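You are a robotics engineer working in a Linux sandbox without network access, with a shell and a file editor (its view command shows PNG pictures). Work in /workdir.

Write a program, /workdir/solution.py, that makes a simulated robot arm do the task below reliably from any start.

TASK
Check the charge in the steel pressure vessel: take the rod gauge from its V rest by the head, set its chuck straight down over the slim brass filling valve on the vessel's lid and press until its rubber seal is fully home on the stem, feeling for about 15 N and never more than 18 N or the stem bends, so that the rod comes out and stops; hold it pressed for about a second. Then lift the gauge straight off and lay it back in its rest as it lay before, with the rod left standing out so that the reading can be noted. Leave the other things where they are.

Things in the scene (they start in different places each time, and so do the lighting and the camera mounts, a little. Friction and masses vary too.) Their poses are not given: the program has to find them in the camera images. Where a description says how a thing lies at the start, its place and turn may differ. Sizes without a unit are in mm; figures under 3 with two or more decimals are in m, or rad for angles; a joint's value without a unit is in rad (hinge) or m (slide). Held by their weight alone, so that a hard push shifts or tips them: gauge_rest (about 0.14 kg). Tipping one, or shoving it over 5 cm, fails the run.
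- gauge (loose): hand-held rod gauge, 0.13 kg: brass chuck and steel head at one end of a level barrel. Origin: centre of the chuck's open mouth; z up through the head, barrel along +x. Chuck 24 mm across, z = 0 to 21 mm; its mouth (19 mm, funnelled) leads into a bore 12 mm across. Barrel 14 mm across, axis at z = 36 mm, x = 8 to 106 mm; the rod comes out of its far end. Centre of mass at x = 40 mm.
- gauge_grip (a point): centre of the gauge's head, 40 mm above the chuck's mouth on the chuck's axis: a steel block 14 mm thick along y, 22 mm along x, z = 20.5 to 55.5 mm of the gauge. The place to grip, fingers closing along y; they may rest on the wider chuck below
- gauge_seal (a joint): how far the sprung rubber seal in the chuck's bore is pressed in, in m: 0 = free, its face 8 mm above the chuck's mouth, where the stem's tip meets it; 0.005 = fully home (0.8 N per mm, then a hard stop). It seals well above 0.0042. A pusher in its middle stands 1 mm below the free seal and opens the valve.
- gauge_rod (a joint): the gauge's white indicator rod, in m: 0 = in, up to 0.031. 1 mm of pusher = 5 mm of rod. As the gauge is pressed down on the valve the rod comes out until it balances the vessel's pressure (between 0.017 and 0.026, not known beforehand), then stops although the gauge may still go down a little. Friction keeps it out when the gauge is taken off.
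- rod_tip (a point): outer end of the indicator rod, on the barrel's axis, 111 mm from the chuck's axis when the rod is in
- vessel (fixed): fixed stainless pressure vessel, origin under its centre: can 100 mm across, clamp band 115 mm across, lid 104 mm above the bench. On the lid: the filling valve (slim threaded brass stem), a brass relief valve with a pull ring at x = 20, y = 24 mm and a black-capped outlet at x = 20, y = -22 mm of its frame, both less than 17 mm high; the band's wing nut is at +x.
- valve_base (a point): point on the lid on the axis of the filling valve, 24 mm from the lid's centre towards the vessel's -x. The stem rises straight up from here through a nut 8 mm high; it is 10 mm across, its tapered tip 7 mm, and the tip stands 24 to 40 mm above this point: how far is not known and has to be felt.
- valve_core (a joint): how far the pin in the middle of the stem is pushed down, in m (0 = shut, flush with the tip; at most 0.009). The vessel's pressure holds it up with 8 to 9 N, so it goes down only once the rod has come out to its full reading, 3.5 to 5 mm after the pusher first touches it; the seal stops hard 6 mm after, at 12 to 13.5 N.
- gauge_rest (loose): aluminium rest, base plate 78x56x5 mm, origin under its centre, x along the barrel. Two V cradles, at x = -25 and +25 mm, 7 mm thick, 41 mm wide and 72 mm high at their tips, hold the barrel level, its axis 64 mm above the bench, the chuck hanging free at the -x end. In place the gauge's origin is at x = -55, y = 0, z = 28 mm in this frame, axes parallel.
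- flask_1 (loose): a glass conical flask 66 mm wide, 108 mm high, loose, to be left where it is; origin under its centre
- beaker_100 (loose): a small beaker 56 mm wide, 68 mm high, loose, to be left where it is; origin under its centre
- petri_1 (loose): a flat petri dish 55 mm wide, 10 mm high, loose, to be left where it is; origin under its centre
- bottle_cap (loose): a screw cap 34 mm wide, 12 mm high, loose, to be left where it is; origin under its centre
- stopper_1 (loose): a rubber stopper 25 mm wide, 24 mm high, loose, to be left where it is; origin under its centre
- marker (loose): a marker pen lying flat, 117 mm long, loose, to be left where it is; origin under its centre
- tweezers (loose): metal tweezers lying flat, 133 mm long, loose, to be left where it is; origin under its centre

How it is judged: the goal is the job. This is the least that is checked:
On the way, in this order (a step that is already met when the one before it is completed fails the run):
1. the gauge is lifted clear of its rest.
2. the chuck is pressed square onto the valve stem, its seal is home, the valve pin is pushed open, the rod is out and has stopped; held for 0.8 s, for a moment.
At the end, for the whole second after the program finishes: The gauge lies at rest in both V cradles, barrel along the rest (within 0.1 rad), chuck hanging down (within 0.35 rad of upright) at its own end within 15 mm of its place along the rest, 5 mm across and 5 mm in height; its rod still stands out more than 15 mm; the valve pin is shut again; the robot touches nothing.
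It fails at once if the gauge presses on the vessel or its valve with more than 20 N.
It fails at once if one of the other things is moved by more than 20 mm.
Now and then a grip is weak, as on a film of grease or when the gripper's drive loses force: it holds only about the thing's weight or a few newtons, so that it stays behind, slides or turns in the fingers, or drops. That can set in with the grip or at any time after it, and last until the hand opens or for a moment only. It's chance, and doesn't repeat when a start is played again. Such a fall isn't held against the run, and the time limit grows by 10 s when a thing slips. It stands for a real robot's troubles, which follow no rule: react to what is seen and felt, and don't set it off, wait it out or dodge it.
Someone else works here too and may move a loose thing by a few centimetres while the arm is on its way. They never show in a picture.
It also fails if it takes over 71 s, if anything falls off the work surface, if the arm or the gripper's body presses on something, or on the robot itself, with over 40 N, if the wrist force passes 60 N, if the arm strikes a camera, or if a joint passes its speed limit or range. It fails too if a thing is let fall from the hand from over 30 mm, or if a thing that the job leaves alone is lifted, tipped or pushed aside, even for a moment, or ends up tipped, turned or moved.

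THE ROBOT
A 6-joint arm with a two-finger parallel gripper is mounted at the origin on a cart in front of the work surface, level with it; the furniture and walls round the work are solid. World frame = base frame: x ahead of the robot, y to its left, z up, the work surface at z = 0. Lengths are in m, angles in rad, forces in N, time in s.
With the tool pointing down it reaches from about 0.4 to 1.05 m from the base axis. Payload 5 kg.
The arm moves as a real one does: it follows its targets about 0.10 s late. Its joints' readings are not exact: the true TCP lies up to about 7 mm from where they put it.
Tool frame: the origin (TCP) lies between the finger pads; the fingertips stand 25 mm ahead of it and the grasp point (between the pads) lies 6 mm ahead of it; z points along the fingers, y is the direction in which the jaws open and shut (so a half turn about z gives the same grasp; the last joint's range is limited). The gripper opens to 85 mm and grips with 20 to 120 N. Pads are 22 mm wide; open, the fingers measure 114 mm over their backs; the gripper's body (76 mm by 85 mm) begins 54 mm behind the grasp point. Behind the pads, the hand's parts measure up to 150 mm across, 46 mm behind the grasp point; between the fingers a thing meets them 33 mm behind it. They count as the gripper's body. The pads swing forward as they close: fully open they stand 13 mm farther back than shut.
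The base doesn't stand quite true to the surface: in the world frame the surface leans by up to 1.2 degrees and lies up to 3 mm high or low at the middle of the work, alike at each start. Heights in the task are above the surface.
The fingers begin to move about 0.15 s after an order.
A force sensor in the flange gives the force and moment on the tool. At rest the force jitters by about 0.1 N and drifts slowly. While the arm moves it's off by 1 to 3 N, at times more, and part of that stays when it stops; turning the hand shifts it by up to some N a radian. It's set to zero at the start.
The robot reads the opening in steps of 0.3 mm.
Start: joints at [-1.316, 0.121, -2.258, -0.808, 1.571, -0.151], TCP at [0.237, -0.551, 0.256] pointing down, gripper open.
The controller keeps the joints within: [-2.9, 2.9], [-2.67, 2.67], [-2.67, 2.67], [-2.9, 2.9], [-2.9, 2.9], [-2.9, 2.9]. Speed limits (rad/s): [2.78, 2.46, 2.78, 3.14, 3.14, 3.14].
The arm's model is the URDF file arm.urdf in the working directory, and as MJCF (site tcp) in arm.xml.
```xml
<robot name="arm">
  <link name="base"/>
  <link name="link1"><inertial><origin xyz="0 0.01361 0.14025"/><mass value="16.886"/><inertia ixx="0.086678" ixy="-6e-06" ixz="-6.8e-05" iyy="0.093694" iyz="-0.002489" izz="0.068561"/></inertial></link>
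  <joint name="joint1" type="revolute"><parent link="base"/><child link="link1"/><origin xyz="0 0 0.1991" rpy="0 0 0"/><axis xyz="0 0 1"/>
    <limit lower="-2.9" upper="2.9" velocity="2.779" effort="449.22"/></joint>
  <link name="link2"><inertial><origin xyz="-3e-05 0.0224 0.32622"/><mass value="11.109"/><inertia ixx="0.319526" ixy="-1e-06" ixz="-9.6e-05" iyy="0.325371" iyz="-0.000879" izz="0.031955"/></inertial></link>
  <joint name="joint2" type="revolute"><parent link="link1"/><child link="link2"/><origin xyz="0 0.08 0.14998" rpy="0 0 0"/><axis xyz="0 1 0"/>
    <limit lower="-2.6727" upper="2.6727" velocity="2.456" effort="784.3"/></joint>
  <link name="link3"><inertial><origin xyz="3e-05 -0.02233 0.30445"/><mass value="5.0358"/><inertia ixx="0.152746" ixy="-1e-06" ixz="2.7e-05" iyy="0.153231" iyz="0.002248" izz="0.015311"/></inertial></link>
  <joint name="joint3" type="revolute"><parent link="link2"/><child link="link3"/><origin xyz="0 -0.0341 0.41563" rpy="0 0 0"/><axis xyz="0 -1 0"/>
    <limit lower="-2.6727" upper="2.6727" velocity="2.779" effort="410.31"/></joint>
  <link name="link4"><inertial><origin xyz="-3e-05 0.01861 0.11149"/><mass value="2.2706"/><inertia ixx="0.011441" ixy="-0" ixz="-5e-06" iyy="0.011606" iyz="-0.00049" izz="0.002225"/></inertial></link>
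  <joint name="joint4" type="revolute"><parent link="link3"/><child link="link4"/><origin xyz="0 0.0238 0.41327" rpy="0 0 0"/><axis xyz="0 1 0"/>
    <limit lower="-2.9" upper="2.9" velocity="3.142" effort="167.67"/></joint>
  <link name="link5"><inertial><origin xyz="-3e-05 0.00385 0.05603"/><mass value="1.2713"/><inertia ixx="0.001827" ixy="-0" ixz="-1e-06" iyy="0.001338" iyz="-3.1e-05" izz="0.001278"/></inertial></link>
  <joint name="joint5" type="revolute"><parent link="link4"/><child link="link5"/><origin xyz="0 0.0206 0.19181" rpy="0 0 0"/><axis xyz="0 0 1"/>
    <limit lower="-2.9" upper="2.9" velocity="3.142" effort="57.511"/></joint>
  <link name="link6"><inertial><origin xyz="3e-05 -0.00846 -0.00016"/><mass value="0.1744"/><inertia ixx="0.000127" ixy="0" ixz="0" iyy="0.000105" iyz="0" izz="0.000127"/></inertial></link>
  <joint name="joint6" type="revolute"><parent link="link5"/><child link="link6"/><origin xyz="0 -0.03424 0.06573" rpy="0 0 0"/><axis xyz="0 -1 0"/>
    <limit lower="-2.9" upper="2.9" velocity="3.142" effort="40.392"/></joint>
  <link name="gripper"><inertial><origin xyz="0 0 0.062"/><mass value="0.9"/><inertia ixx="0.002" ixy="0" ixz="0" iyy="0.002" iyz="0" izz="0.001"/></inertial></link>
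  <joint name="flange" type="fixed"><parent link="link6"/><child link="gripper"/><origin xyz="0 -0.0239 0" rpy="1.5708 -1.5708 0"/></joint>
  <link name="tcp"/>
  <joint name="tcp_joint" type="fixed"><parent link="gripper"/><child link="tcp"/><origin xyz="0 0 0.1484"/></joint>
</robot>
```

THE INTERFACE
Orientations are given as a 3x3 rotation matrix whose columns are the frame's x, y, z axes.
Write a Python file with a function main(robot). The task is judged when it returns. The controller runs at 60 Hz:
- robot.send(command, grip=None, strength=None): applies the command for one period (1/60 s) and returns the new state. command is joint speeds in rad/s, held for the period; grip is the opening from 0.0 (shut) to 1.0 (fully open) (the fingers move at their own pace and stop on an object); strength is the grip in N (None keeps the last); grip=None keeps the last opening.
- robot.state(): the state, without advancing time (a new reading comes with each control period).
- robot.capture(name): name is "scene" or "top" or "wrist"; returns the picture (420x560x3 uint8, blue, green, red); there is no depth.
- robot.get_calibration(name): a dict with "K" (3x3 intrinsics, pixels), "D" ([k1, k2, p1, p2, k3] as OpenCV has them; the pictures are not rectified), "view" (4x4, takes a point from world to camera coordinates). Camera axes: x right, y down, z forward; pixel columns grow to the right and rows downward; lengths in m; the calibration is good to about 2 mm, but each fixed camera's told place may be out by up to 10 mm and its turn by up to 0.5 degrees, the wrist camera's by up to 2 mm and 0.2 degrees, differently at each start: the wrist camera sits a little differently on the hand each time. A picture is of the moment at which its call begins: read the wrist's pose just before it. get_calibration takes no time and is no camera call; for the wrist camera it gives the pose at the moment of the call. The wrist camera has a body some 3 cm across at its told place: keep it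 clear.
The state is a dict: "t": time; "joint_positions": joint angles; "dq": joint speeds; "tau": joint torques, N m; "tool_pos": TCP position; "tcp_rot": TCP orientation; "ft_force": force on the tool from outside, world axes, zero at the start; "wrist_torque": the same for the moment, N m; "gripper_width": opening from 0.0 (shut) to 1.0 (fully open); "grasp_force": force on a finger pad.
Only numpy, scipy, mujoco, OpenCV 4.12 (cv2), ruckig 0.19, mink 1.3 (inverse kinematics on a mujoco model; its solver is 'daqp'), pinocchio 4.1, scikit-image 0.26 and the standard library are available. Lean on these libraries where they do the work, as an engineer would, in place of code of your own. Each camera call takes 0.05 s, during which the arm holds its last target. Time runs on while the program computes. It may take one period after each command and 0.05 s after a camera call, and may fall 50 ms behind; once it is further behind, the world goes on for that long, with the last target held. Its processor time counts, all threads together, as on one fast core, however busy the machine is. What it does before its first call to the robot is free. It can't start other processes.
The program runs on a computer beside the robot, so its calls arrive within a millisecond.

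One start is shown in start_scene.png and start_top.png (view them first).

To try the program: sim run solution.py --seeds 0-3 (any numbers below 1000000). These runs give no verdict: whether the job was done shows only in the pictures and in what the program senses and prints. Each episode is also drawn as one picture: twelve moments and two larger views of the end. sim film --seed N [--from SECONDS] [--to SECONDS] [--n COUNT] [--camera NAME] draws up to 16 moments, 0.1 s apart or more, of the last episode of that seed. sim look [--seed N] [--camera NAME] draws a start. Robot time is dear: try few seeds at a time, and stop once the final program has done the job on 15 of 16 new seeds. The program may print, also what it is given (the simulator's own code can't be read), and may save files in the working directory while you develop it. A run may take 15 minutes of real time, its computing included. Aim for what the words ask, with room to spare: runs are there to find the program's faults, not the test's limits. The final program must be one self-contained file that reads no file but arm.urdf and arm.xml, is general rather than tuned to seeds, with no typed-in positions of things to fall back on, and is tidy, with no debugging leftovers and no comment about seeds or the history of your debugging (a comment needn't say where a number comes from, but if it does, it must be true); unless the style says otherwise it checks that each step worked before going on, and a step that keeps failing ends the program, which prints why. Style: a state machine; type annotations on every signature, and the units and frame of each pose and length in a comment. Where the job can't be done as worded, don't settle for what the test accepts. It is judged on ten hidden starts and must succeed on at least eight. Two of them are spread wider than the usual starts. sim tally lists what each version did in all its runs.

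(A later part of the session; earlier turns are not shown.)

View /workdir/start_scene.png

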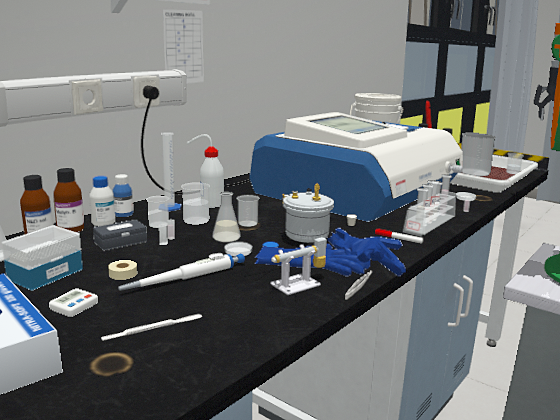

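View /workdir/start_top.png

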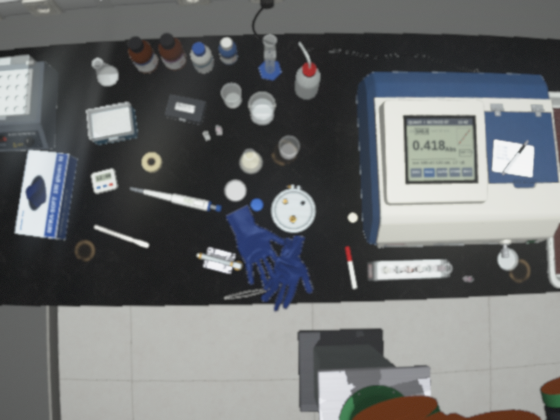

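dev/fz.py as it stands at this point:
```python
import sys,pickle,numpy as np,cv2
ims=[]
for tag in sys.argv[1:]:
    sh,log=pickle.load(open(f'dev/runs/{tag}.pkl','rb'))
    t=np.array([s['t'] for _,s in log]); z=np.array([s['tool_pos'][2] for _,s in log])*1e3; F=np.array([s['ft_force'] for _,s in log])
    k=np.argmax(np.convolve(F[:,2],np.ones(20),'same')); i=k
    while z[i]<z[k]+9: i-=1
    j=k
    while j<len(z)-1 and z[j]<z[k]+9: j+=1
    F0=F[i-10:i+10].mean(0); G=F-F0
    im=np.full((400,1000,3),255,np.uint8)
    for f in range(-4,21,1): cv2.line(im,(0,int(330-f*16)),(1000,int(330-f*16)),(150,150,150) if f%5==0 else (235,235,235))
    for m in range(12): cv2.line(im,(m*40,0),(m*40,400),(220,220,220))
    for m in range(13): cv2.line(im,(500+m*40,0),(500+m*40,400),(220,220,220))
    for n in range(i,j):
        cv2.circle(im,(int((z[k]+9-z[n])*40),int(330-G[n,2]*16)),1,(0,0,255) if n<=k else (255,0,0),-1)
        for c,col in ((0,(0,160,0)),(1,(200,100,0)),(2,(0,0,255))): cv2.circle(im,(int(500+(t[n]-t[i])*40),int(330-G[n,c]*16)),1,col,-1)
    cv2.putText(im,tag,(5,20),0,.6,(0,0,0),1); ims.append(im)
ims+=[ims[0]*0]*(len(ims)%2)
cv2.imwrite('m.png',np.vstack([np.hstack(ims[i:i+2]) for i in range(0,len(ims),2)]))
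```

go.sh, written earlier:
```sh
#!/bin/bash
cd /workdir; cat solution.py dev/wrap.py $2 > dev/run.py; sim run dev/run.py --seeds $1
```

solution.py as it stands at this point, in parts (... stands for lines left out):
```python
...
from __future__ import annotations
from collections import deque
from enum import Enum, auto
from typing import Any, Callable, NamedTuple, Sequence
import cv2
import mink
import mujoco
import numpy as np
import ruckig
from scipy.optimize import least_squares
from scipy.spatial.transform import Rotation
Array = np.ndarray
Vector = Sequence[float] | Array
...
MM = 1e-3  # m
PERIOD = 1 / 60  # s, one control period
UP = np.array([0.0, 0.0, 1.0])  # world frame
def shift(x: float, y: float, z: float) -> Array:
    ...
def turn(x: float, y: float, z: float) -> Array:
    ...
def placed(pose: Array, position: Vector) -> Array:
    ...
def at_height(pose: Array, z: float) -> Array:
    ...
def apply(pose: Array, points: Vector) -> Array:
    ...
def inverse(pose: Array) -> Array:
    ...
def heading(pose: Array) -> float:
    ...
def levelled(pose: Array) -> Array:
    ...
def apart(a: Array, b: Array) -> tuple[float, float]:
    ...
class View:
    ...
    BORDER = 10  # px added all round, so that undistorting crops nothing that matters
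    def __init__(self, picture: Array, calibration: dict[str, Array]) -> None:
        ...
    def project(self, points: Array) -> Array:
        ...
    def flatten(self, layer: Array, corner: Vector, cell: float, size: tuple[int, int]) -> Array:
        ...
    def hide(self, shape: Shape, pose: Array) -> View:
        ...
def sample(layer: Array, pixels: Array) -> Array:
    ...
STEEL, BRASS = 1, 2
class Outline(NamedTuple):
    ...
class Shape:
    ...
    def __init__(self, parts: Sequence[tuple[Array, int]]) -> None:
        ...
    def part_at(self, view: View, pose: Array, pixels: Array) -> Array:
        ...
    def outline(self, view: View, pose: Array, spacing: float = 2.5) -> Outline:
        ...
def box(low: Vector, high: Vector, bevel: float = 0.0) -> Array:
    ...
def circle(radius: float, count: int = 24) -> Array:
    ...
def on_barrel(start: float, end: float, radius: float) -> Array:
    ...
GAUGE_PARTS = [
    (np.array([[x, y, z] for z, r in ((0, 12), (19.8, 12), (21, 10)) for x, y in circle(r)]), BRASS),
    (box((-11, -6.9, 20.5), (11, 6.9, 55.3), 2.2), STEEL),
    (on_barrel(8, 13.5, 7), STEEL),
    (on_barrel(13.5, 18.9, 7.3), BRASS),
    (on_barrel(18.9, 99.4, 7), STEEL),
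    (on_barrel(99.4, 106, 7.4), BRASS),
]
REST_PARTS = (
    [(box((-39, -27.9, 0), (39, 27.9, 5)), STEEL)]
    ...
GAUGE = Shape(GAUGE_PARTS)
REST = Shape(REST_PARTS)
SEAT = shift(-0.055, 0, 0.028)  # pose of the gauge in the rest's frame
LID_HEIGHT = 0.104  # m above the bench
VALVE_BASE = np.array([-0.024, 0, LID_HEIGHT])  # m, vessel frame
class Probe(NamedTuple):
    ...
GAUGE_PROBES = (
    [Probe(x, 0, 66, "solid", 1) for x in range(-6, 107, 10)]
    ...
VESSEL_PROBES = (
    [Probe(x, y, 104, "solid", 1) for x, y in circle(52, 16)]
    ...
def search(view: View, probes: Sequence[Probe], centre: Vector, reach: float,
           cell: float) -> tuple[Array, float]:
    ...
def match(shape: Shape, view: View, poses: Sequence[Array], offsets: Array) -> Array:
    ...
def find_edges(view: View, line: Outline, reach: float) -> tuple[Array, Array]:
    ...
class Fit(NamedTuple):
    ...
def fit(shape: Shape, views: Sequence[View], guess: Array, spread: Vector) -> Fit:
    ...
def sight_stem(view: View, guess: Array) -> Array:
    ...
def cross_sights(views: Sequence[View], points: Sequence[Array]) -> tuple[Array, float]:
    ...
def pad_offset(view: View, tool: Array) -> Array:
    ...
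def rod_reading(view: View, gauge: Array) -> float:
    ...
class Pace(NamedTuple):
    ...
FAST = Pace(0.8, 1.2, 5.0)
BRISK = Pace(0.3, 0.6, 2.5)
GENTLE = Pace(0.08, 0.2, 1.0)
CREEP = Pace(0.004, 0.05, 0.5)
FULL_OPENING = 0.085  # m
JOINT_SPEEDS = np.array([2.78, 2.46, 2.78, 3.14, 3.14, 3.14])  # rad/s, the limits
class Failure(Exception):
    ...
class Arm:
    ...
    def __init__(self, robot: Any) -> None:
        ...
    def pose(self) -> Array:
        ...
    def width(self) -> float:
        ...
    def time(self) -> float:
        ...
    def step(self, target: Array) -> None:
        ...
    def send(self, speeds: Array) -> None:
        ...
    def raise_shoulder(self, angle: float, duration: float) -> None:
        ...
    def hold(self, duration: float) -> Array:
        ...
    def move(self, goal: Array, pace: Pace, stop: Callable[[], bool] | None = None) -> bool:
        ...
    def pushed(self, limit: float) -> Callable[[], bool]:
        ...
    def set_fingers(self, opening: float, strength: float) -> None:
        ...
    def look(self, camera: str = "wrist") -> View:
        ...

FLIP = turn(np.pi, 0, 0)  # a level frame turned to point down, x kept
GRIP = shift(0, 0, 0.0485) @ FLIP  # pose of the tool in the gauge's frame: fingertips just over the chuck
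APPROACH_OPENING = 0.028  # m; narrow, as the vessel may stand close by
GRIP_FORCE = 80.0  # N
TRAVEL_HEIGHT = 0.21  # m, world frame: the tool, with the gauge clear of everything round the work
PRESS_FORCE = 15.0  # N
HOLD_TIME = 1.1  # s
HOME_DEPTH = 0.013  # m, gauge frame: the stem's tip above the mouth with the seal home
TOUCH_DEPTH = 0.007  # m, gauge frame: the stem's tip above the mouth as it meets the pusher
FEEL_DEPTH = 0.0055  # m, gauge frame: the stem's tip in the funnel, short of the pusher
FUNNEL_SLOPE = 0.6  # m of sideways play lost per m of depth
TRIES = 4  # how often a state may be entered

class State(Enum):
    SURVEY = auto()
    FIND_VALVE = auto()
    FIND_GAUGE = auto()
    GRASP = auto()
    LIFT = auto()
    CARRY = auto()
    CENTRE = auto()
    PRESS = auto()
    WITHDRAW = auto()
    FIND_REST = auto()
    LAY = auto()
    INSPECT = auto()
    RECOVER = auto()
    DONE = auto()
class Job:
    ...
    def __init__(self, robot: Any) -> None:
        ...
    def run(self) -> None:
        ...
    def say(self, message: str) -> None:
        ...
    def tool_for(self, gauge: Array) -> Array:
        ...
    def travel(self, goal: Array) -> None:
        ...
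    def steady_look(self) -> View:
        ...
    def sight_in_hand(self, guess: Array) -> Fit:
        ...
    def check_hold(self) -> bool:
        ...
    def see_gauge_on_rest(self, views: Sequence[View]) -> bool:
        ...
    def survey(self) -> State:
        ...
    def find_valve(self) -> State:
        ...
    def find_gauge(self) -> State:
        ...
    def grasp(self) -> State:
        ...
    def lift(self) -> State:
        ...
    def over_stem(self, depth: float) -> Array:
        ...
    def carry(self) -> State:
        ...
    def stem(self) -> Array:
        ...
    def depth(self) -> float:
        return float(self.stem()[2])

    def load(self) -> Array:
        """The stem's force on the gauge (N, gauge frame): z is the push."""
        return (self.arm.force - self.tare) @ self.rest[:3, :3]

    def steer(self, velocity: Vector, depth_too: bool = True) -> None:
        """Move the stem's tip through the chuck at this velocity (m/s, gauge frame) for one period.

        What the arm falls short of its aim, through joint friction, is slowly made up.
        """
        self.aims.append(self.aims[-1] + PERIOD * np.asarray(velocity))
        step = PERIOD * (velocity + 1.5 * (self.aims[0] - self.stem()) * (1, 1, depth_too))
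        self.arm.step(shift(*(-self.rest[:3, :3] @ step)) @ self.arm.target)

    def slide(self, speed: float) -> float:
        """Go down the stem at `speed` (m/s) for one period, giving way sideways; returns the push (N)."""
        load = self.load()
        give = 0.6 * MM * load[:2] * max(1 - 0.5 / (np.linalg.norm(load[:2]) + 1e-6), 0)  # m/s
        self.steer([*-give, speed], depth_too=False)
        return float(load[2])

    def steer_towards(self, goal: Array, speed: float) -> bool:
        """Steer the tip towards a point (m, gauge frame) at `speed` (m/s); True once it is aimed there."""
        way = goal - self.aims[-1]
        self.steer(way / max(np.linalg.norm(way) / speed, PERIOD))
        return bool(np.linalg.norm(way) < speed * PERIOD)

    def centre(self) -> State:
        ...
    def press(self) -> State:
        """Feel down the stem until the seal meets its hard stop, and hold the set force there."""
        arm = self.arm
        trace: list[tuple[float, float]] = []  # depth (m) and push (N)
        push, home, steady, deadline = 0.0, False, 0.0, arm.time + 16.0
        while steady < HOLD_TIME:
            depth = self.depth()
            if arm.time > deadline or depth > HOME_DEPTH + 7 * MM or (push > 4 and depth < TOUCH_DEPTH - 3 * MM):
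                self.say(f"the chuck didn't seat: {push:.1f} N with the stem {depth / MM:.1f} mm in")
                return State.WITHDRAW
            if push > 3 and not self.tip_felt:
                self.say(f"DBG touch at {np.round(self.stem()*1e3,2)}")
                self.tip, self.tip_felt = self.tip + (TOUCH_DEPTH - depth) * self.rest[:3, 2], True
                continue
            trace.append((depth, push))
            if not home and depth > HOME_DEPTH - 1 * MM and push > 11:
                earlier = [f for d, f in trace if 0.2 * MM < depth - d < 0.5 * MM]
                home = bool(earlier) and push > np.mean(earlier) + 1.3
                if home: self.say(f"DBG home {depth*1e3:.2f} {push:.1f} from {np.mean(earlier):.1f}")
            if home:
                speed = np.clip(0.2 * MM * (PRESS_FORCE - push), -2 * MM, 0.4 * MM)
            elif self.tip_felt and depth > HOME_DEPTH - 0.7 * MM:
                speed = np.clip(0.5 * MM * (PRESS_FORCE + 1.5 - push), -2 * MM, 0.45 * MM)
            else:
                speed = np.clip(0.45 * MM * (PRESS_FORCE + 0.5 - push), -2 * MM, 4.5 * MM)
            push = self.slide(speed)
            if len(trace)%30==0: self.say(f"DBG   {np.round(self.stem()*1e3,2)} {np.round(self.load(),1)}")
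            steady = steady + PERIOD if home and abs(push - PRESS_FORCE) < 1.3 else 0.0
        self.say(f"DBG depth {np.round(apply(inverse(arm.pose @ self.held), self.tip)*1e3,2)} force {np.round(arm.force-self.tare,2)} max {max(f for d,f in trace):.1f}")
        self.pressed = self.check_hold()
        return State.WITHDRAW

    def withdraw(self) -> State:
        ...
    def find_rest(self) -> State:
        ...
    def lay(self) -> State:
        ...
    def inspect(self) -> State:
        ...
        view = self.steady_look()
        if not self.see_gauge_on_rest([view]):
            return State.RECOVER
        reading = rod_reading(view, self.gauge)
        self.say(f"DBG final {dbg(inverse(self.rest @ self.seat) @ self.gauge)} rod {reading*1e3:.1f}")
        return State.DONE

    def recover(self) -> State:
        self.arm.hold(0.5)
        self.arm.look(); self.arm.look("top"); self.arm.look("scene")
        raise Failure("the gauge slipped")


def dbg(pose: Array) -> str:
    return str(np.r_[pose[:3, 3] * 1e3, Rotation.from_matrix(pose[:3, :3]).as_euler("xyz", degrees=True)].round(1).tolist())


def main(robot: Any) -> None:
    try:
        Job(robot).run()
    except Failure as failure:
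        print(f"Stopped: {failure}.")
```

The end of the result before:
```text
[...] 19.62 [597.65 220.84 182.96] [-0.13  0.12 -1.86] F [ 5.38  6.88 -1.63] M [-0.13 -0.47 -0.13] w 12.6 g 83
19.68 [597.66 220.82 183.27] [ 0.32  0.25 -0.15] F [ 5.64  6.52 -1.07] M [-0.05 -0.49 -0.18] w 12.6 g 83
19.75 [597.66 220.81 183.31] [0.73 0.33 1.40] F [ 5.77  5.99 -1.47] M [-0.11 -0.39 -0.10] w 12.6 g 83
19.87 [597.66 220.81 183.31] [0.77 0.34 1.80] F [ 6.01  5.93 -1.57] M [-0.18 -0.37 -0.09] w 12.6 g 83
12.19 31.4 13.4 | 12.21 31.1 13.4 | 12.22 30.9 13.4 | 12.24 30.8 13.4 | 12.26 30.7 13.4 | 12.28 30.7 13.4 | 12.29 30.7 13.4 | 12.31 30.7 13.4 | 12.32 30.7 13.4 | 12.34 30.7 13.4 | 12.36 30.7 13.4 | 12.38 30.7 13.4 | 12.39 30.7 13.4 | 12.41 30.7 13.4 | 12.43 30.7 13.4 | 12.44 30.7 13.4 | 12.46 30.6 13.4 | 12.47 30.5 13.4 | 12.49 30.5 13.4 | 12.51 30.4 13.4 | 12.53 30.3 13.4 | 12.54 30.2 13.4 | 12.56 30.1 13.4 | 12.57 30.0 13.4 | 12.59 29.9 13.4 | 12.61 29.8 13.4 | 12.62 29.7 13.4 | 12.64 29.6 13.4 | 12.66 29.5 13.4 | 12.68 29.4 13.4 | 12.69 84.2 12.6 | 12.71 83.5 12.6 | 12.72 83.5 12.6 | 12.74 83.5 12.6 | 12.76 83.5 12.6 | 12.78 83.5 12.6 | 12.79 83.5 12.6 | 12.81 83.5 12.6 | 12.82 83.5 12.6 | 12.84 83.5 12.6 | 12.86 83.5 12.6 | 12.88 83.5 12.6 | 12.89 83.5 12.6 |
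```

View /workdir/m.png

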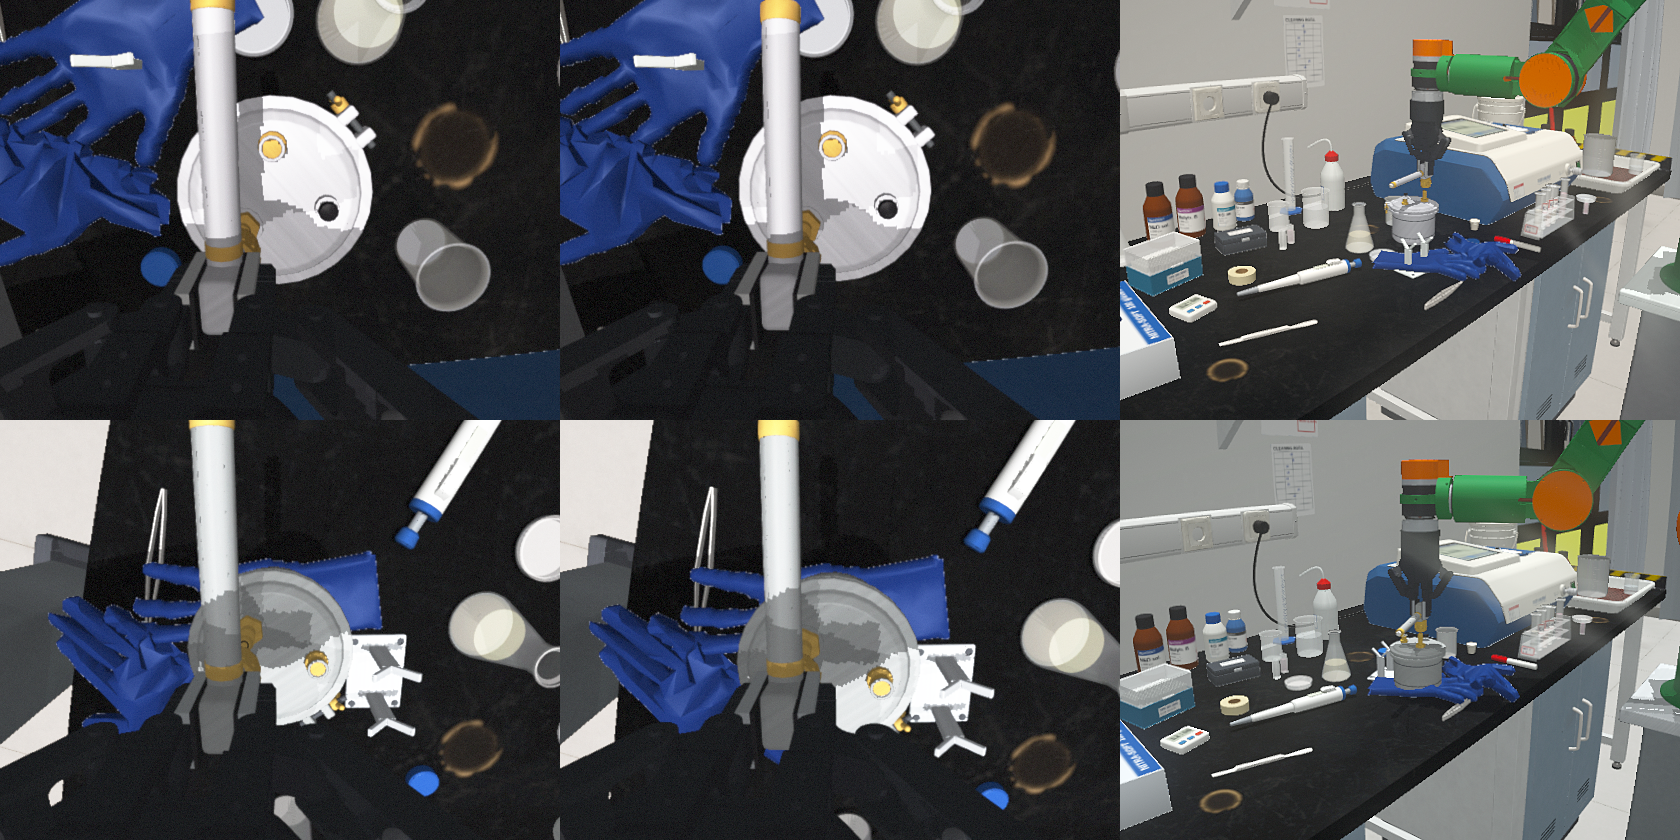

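```bash
cd /workdir; python - <<'E'
s=open('solution.py').read()
def rep(a,b,new):
    global s
    i=s.index(a); j=s.index(b,i); s=s[:i]+new+s[j:]
def sub(a,b):
    global s
    assert a in s,a
    s=s.replace(a,b)
rep("    def recover(self)","def dbg(",'''    def recover(self) -> State:
        self.arm.hold(0.3)
        seen = self.sight_in_hand(self.held)
        seen = self.sight_in_hand(seen.pose)
        if seen.brass_support < 0.3:
            self.arm.look(); self.arm.look("top"); self.arm.look("scene")
            raise Failure("the gauge slipped")
        self.held = self.held_as_seen = seen.pose
        return State.FIND_REST if self.pressed else State.CARRY


''')
open('solution.py','w').write(s)
E
dev/go.sh 8 | grep -v '  [A-Z_]*$'; python dev/fz.py 5132
```

View /workdir/m.png

```text
seed 8: ran (47.46 s, 0.31 s of it while the program computed)
  peaks (forces smoothed over 0.04 s; joint_speed as a share of its limit): {'wrist_N': 20.11, 'joint_speed': 0.65}
  printed:
    tag 5132
      0.0 s  DBG cam [-0.1 -0.6 -0.3]
      0.1 s  DBG [618.3, 229.9, 0.0, 0.0, 0.0, 40.0] 0.86 [516.3, 289.9, 0.0, 0.0, 0.0, 85.0] 0.93
      6.0 s  DBG tip [596.8 220.2 126. ] miss 0.23 off [-1.1 -2.7 22. ] 0.99
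      7.6 s  DBG gauge [512.6, 290.2, 21.9, 0.2, 0.5, 86.2] 0.96 0.82 0.87
      9.8 s  DBG gauge [512.2, 290.2, 22.2, 0.8, 0.4, 86.2] 0.98 0.81 0.85
      9.8 s  DBG rest [515.5, 345.0, -6.6, 0.7, 0.5, 86.2] 0.40 rel [-55.1, -0.0, 28.3, 0.0, -0.2, -0.0]
     11.4 s  DBG at grasp [512.2, 290.2, 22.6, 1.0, 0.5, 86.2] 0.78 0.79
     12.1 s  DBG gripped [-0.2, -0.0, 49.1, 0.0, -0.1, -0.1] 0.64 0.58
     19.6 s  DBG wall [ 3.83 -0.02  5.38] [ 1.3 -0.1  0.8]
     20.8 s  DBG wall [-0.54  3.59  5.33] [0.1 1.3 0.7]
     21.7 s  DBG wall [-3.06 -0.2   5.05] [-1.3  0.5 -0. ]
     22.6 s  DBG wall [ 0.54 -2.85  5.44] [ 0.2 -1.4  0.6]
     22.6 s  DBG cone [0.48 0.42 6.57] [ 0.04 -0.04  0.05 -0.05]
     24.1 s  DBG   [-0.05  0.71  6.26] [-0.4  0.   0.1]
     24.3 s  DBG touch at [0.05 0.22 7.68]
     24.6 s  DBG   [0.09 0.19 8.12] [-0.  -1.1  6.9]
     25.1 s  DBG   [0.05 0.24 9.82] [-0.4 -0.4  8.8]
     25.6 s  DBG   [1.000e-02 2.800e-01 1.098e+01] [-0.6  0.  10.5]
     26.1 s  DBG   [ 0.03  0.23 11.92] [-0.8 -0.2 11.8]
     26.6 s  DBG   [ 0.03  0.24 12.5 ] [-0.6 -0.9 12.7]
     27.1 s  DBG   [ 0.11  0.26 12.67] [ 0.6 -0.4 12.8]
     27.6 s  DBG   [ 0.12  0.26 12.89] [ 1.  -0.2 13.1]
     28.1 s  DBG   [ 0.11  0.26 13.17] [ 1.  -0.2 13.5]
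     28.6 s  DBG home 13.43 14.7 from 13.4
     28.6 s  DBG   [ 0.1   0.29 13.42] [ 0.8  0.1 15.9]
     29.1 s  DBG   [ 0.12  0.26 13.49] [ 0.7  0.2 16.6]
     29.6 s  DBG   [ 0.13  0.27 13.48] [ 0.7  0.3 16.8]
     30.1 s  DBG   [ 0.03  0.25 13.46] [-1.  -0.8 18. ]
     30.6 s  DBG   [ 0.03  0.26 13.55] [-1.3 -0.3 20.8]
     31.1 s  DBG   [ 0.06  0.2  13.47] [-0.7 -2.  16.7]
     31.6 s  DBG   [ 0.03  0.28 13.47] [-1.3  0.7 16. ]
     32.1 s  DBG   [ 0.04  0.31 13.47] [-0.6  1.  16.9]
     32.6 s  DBG   [ 0.17  0.28 13.45] [ 1.5  0.6 14.2]
     33.1 s  DBG   [ 0.14  0.3  13.43] [ 1.6  0.6 14.2]
     33.4 s  DBG depth [ 0.17  0.29 13.41] force [-0.46  1.68 14.21] max 21.8
     38.4 s  DBG rest [515.5, 344.9, -6.6, 0.8, 0.5, 86.3] 0.44
     43.2 s  DBG touched True [0.2, -0.6, 0.7, -0.1, -0.0, 0.0]
     46.0 s  DBG gauge [513.3, 290.3, 21.8, 0.4, 0.3, 86.2] 0.99 0.81 0.89
     46.0 s  DBG final [0.2, -1.0, -0.1, -0.4, -0.2, -0.0] rod 32.8
seed 8 drawn, picture: /workdir/pics/film_21_8.png
1 run
```

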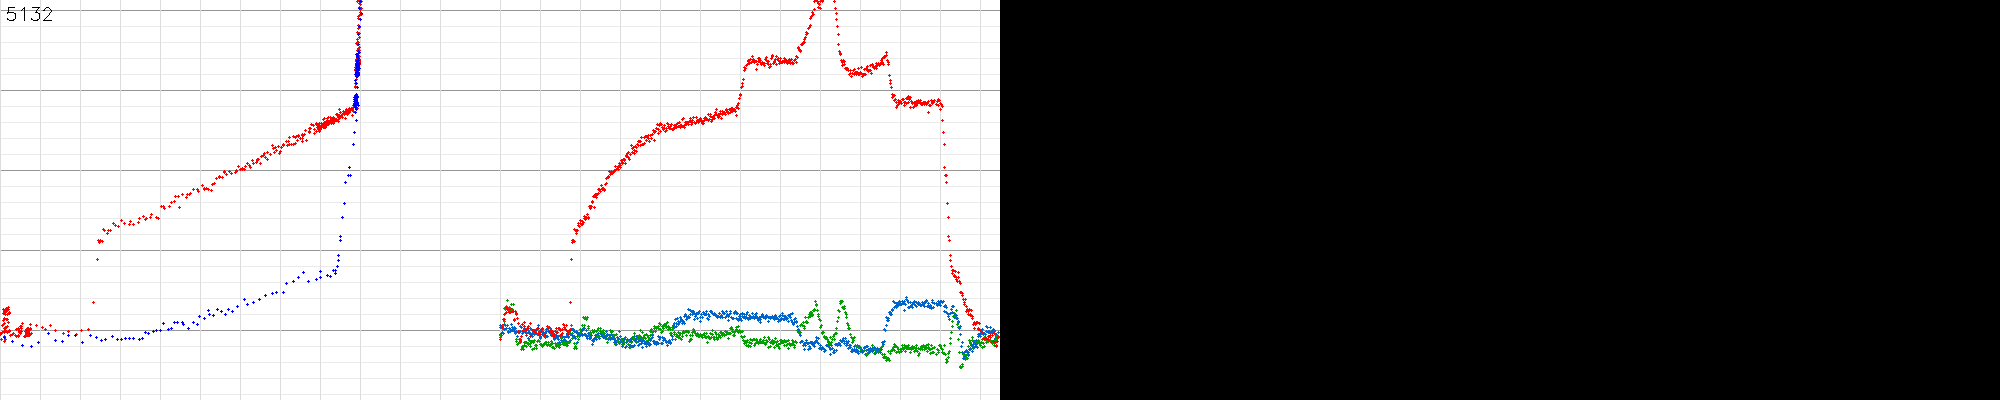

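```bash
cd /workdir; cp dev/runs/5132.pkl dev/hi_5132.pkl; python - <<'E'
import sys,pickle; sys.path.insert(0,'.')
from solution import *
rows=[]
for tag in '0672 7358 6858 8575 0907 1161 5132 5897'.split():
    sh,log=pickle.load(open(f'dev/runs_a/{tag}.pkl','rb')); o=[]; im=[]
    for s in (sh[3 if tag in('0672','7358') else 4],sh[-1]):
        v=View(s['im'],s['cal']); g,_=search(v,GAUGE_PROBES,s['st']['tool_pos'],.12,.002); r=fit(GAUGE,[v],at_height(g,.023),(0.01, 0.01, 0.005, 0.02, 0.01, 0.1))
        o.append(rod_reading(v,r.pose)*1e3)
        X,Y=np.meshgrid(np.arange(90,155,.125),np.arange(-10,10,.125)); im.append(sample(v.pale,v.project(apply(r.pose,np.stack([X,Y,0*X+36],-1)*MM))))
    print(tag,o); rows.append(np.hstack(im))
im=np.vstack(rows).astype(np.uint8)
for k in range(0,45,5):
    for o in(0,520): cv2.line(im,(o+int((111+k-90)*8),0),(o+int((111+k-90)*8),im.shape[0]),128)
f=[cv2.resize(cv2.imread(f'pics/film_5_{i}.png')[675:935,200:330],(320,640),interpolation=cv2.INTER_CUBIC)[...,1] for i in(0,1)]
cv2.imwrite('m.png',np.hstack([im,np.vstack(f)]))
E
```

View /workdir/m.png

```text
0672 [1.5, 22.0]
7358 [1.75, 23.75]
6858 [1.5, 25.0]
8575 [1.5, 24.75]
0907 [1.75, 24.25]
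1161 [2.0, 22.75]
5132 [1.75, 32.5]
5897 [1.75, 25.25]
```

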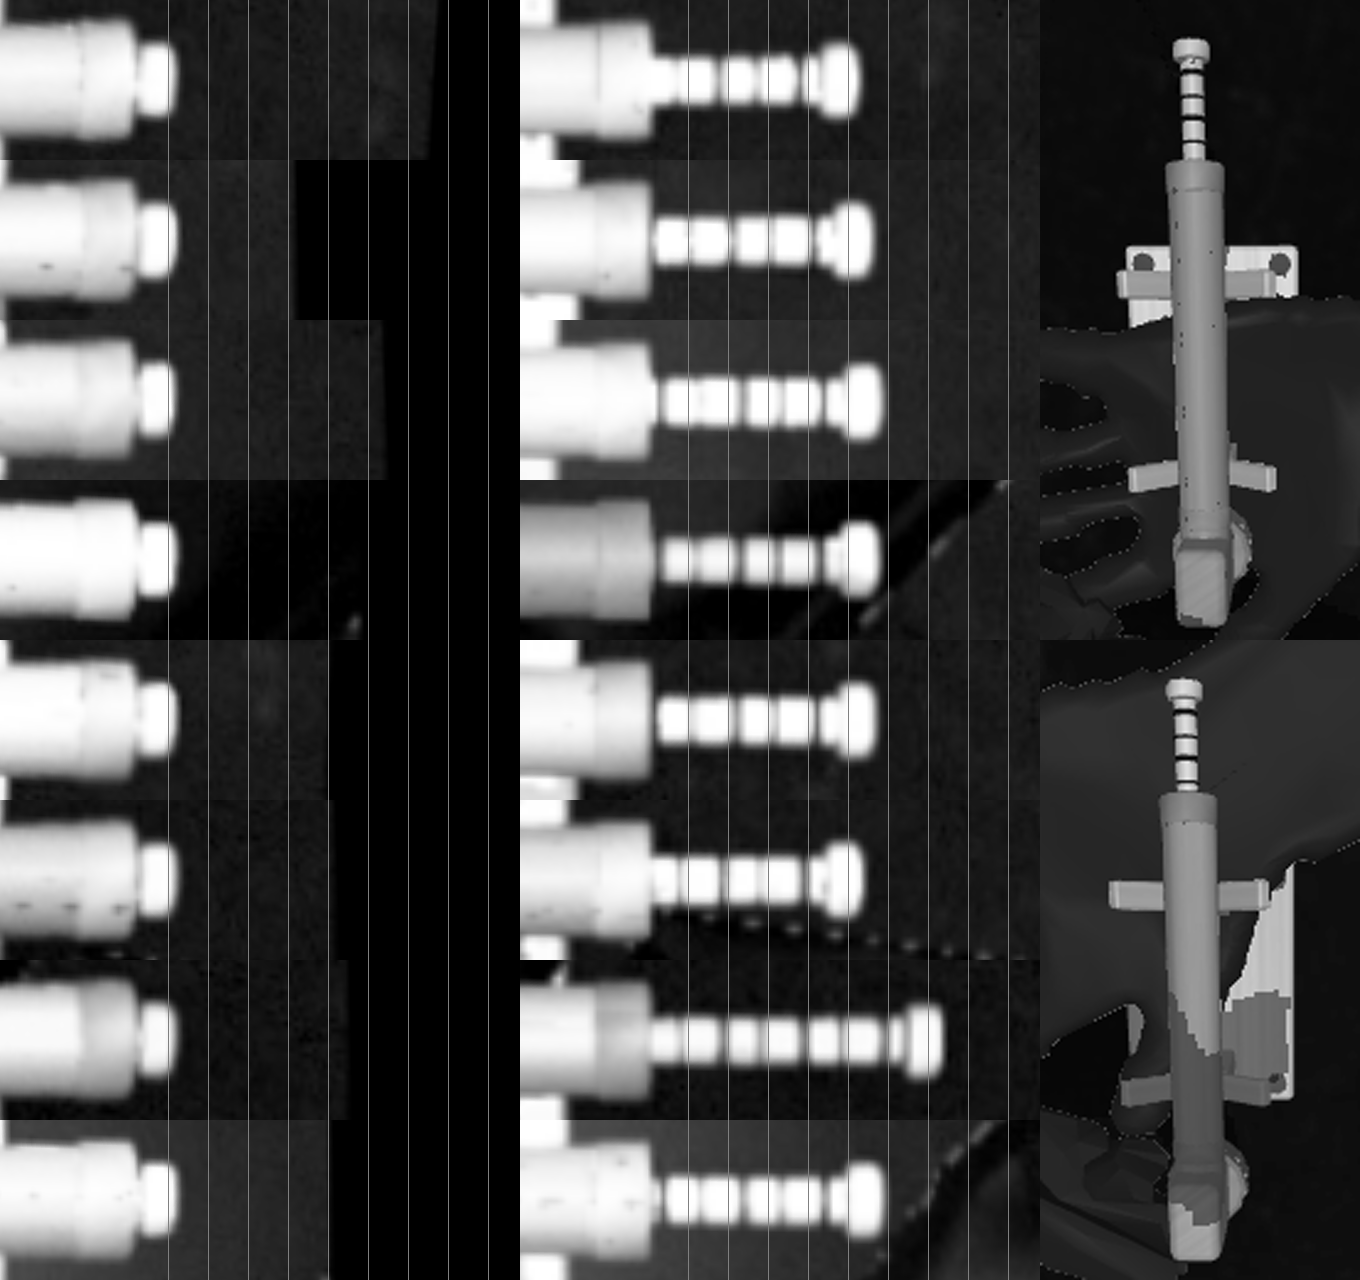

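```bash
cd /workdir; python - <<'E'
s=open('solution.py').read()
def rep(a,b,new):
    global s
    i=s.index(a); j=s.index(b,i); s=s[:i]+new+s[j:]
def sub(a,b):
    global s
    assert a in s,a
    s=s.replace(a,b)
rep("    def steer(self","    def steer_towards(",'''    def nudge(self, velocity: Vector) -> None:
        """Move the stem's tip through the chuck at this velocity (m/s, gauge frame) for one period."""
        self.arm.step(shift(*(-PERIOD * self.rest[:3, :3] @ velocity)) @ self.arm.target)

    def steer(self, velocity: Vector) -> None:
        """Like `nudge`, but slowly makes up what the arm falls short through joint friction."""
        self.aims.append(self.aims[-1] + PERIOD * np.asarray(velocity))
        self.nudge(velocity + 1.5 * (self.aims[0] - self.stem()))

    def slide(self, speed: float) -> None:
        """Go down the stem at `speed` (m/s) for one period, giving way to sideways force."""
        side = self.load()[:2]
        self.nudge([*(-0.8 * MM * side * max(1 - 0.5 / (np.linalg.norm(side) + 1e-6), 0)), speed])

''')
rep("        trace: list","        self.say(f\"DBG depth",'''        trace: list[tuple[float, float]] = []  # depth (m) and push (N)
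        home, steady, deadline = False, 0.0, arm.time + 18.0
        while steady < HOLD_TIME:
            depth, push = self.depth(), self.load()[2]
            if arm.time > deadline or push > PRESS_LIMIT or depth > HOME_DEPTH + 7 * MM or (push > 4 and depth < TOUCH_DEPTH - 3 * MM):
                self.say(f"the chuck didn't seat: {push:.1f} N with the stem {depth / MM:.1f} mm in")
                return State.WITHDRAW
            if push > 3 and not self.tip_felt:
                self.say(f"DBG touch at {np.round(self.stem()*1e3,2)}")
                self.tip, self.tip_felt = self.tip + (TOUCH_DEPTH - depth) * self.rest[:3, 2], True
                continue
            trace.append((depth, push))
            if not home and depth > HOME_DEPTH - 1 * MM and push > 11:
                earlier = [f for d, f in trace if 0.15 * MM < depth - d < 0.4 * MM]
                home = bool(earlier) and push > np.mean(earlier) + 1.0
                if home: self.say(f"DBG home {depth*1e3:.2f} {push:.1f} from {np.mean(earlier):.1f}")
            if home:
                self.nudge([0, 0, np.clip(0.15 * MM * (PRESS_FORCE - 0.3 - push), 0, 0.25 * MM)])
            elif not self.tip_felt:
                self.steer([0, 0, 3 * MM])
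            elif depth < HOME_DEPTH:
                self.slide(np.interp(depth, (HOME_DEPTH - 2.5 * MM, HOME_DEPTH), (3 * MM, 0.3 * MM)))
            else:
                self.nudge([0, 0, 0.3 * MM])
            steady = steady + PERIOD if home and push > PRESS_FORCE - 1 else 0.0
''')
sub("HOLD_TIME =","PRESS_LIMIT = 17.3  # N: let off at once above this\nHOLD_TIME =")
open('solution.py','w').write(s)
E
cat > dev/h_yaw.py <<'E'

def _hack(job):
    c=job.carry; st={}
    def carry():
        if not st: st['r']=job.rest; job.rest=job.rest@turn(0,0,.6)
        return c()
    f=job.find_rest
    def find_rest():
        if st.get('r') is not None: job.rest=st['r']; st['r']=None
        return f()
    job.carry=carry; job.find_rest=find_rest
E
dev/go.sh 8 dev/h_yaw.py | grep -v '  [A-Z_]*$'; python dev/fz.py 5132
```

View /workdir/m.png

```text
seed 8: ran (45.52 s, 0.32 s of it while the program computed)
  peaks (forces smoothed over 0.04 s; joint_speed as a share of its limit): {'wrist_N': 13.43, 'joint_speed': 0.65}
  printed:
    tag 5132
      0.0 s  DBG cam [-0.1 -0.6 -0.3]
      0.1 s  DBG [618.3, 229.9, 0.0, 0.0, 0.0, 40.0] 0.86 [516.3, 289.9, 0.0, 0.0, 0.0, 85.0] 0.93
      6.0 s  DBG tip [596.8 220.2 126.2] miss 0.24 off [-1.  -1.2 22.2] 0.99
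      7.6 s  DBG gauge [512.6, 290.2, 21.9, 0.2, 0.4, 86.2] 0.96 0.82 0.87
      9.8 s  DBG gauge [512.2, 290.2, 22.2, 0.7, 0.4, 86.2] 0.98 0.81 0.86
      9.8 s  DBG rest [515.5, 345.0, -6.5, 0.7, 0.5, 86.2] 0.39 rel [-55.1, -0.0, 28.3, 0.0, -0.2, -0.0]
     11.4 s  DBG at grasp [512.2, 290.2, 22.6, 1.0, 0.5, 86.2] 0.79 0.79
     12.1 s  DBG gripped [-0.2, -0.0, 49.1, 0.0, -0.1, -0.1] 0.64 0.58
     19.8 s  DBG wall [4.69 0.21 5.08] [ 1.3 -0.1 -0. ]
     21.1 s  DBG wall [-0.07  3.95  5.47] [-0.1  1.2  0.6]
     22.1 s  DBG wall [-3.01  0.25  4.92] [-1.2  0.2 -0.3]
     22.6 s  DBG wall [ 0.05 -2.04  6.19] [ 0.3 -1.4  0.4]
     22.6 s  DBG cone [0.93 0.73 6.76] [ 0.09 -0.11  0.16 -0.14]
     24.4 s  DBG touch at [-0.06  0.06  7.87]
     29.8 s  DBG home 13.48 14.5 from 13.4
     30.9 s  DBG depth [-0.05  0.13 13.53] force [-1.09 -1.2  14.95] max 15.1
     36.4 s  DBG rest [515.4, 344.9, -6.6, 0.7, 0.5, 86.3] 0.45
     41.2 s  DBG touched True [0.2, -0.5, 0.7, -0.1, -0.0, 0.0]
     44.1 s  DBG gauge [513.2, 290.3, 21.9, 0.4, 0.2, 86.3] 1.00 0.82 0.90
     44.1 s  DBG final [0.3, -0.9, -0.0, -0.3, -0.3, -0.0] rod 32.5
seed 8 drawn, picture: /workdir/pics/film_22_8.png
1 run
```

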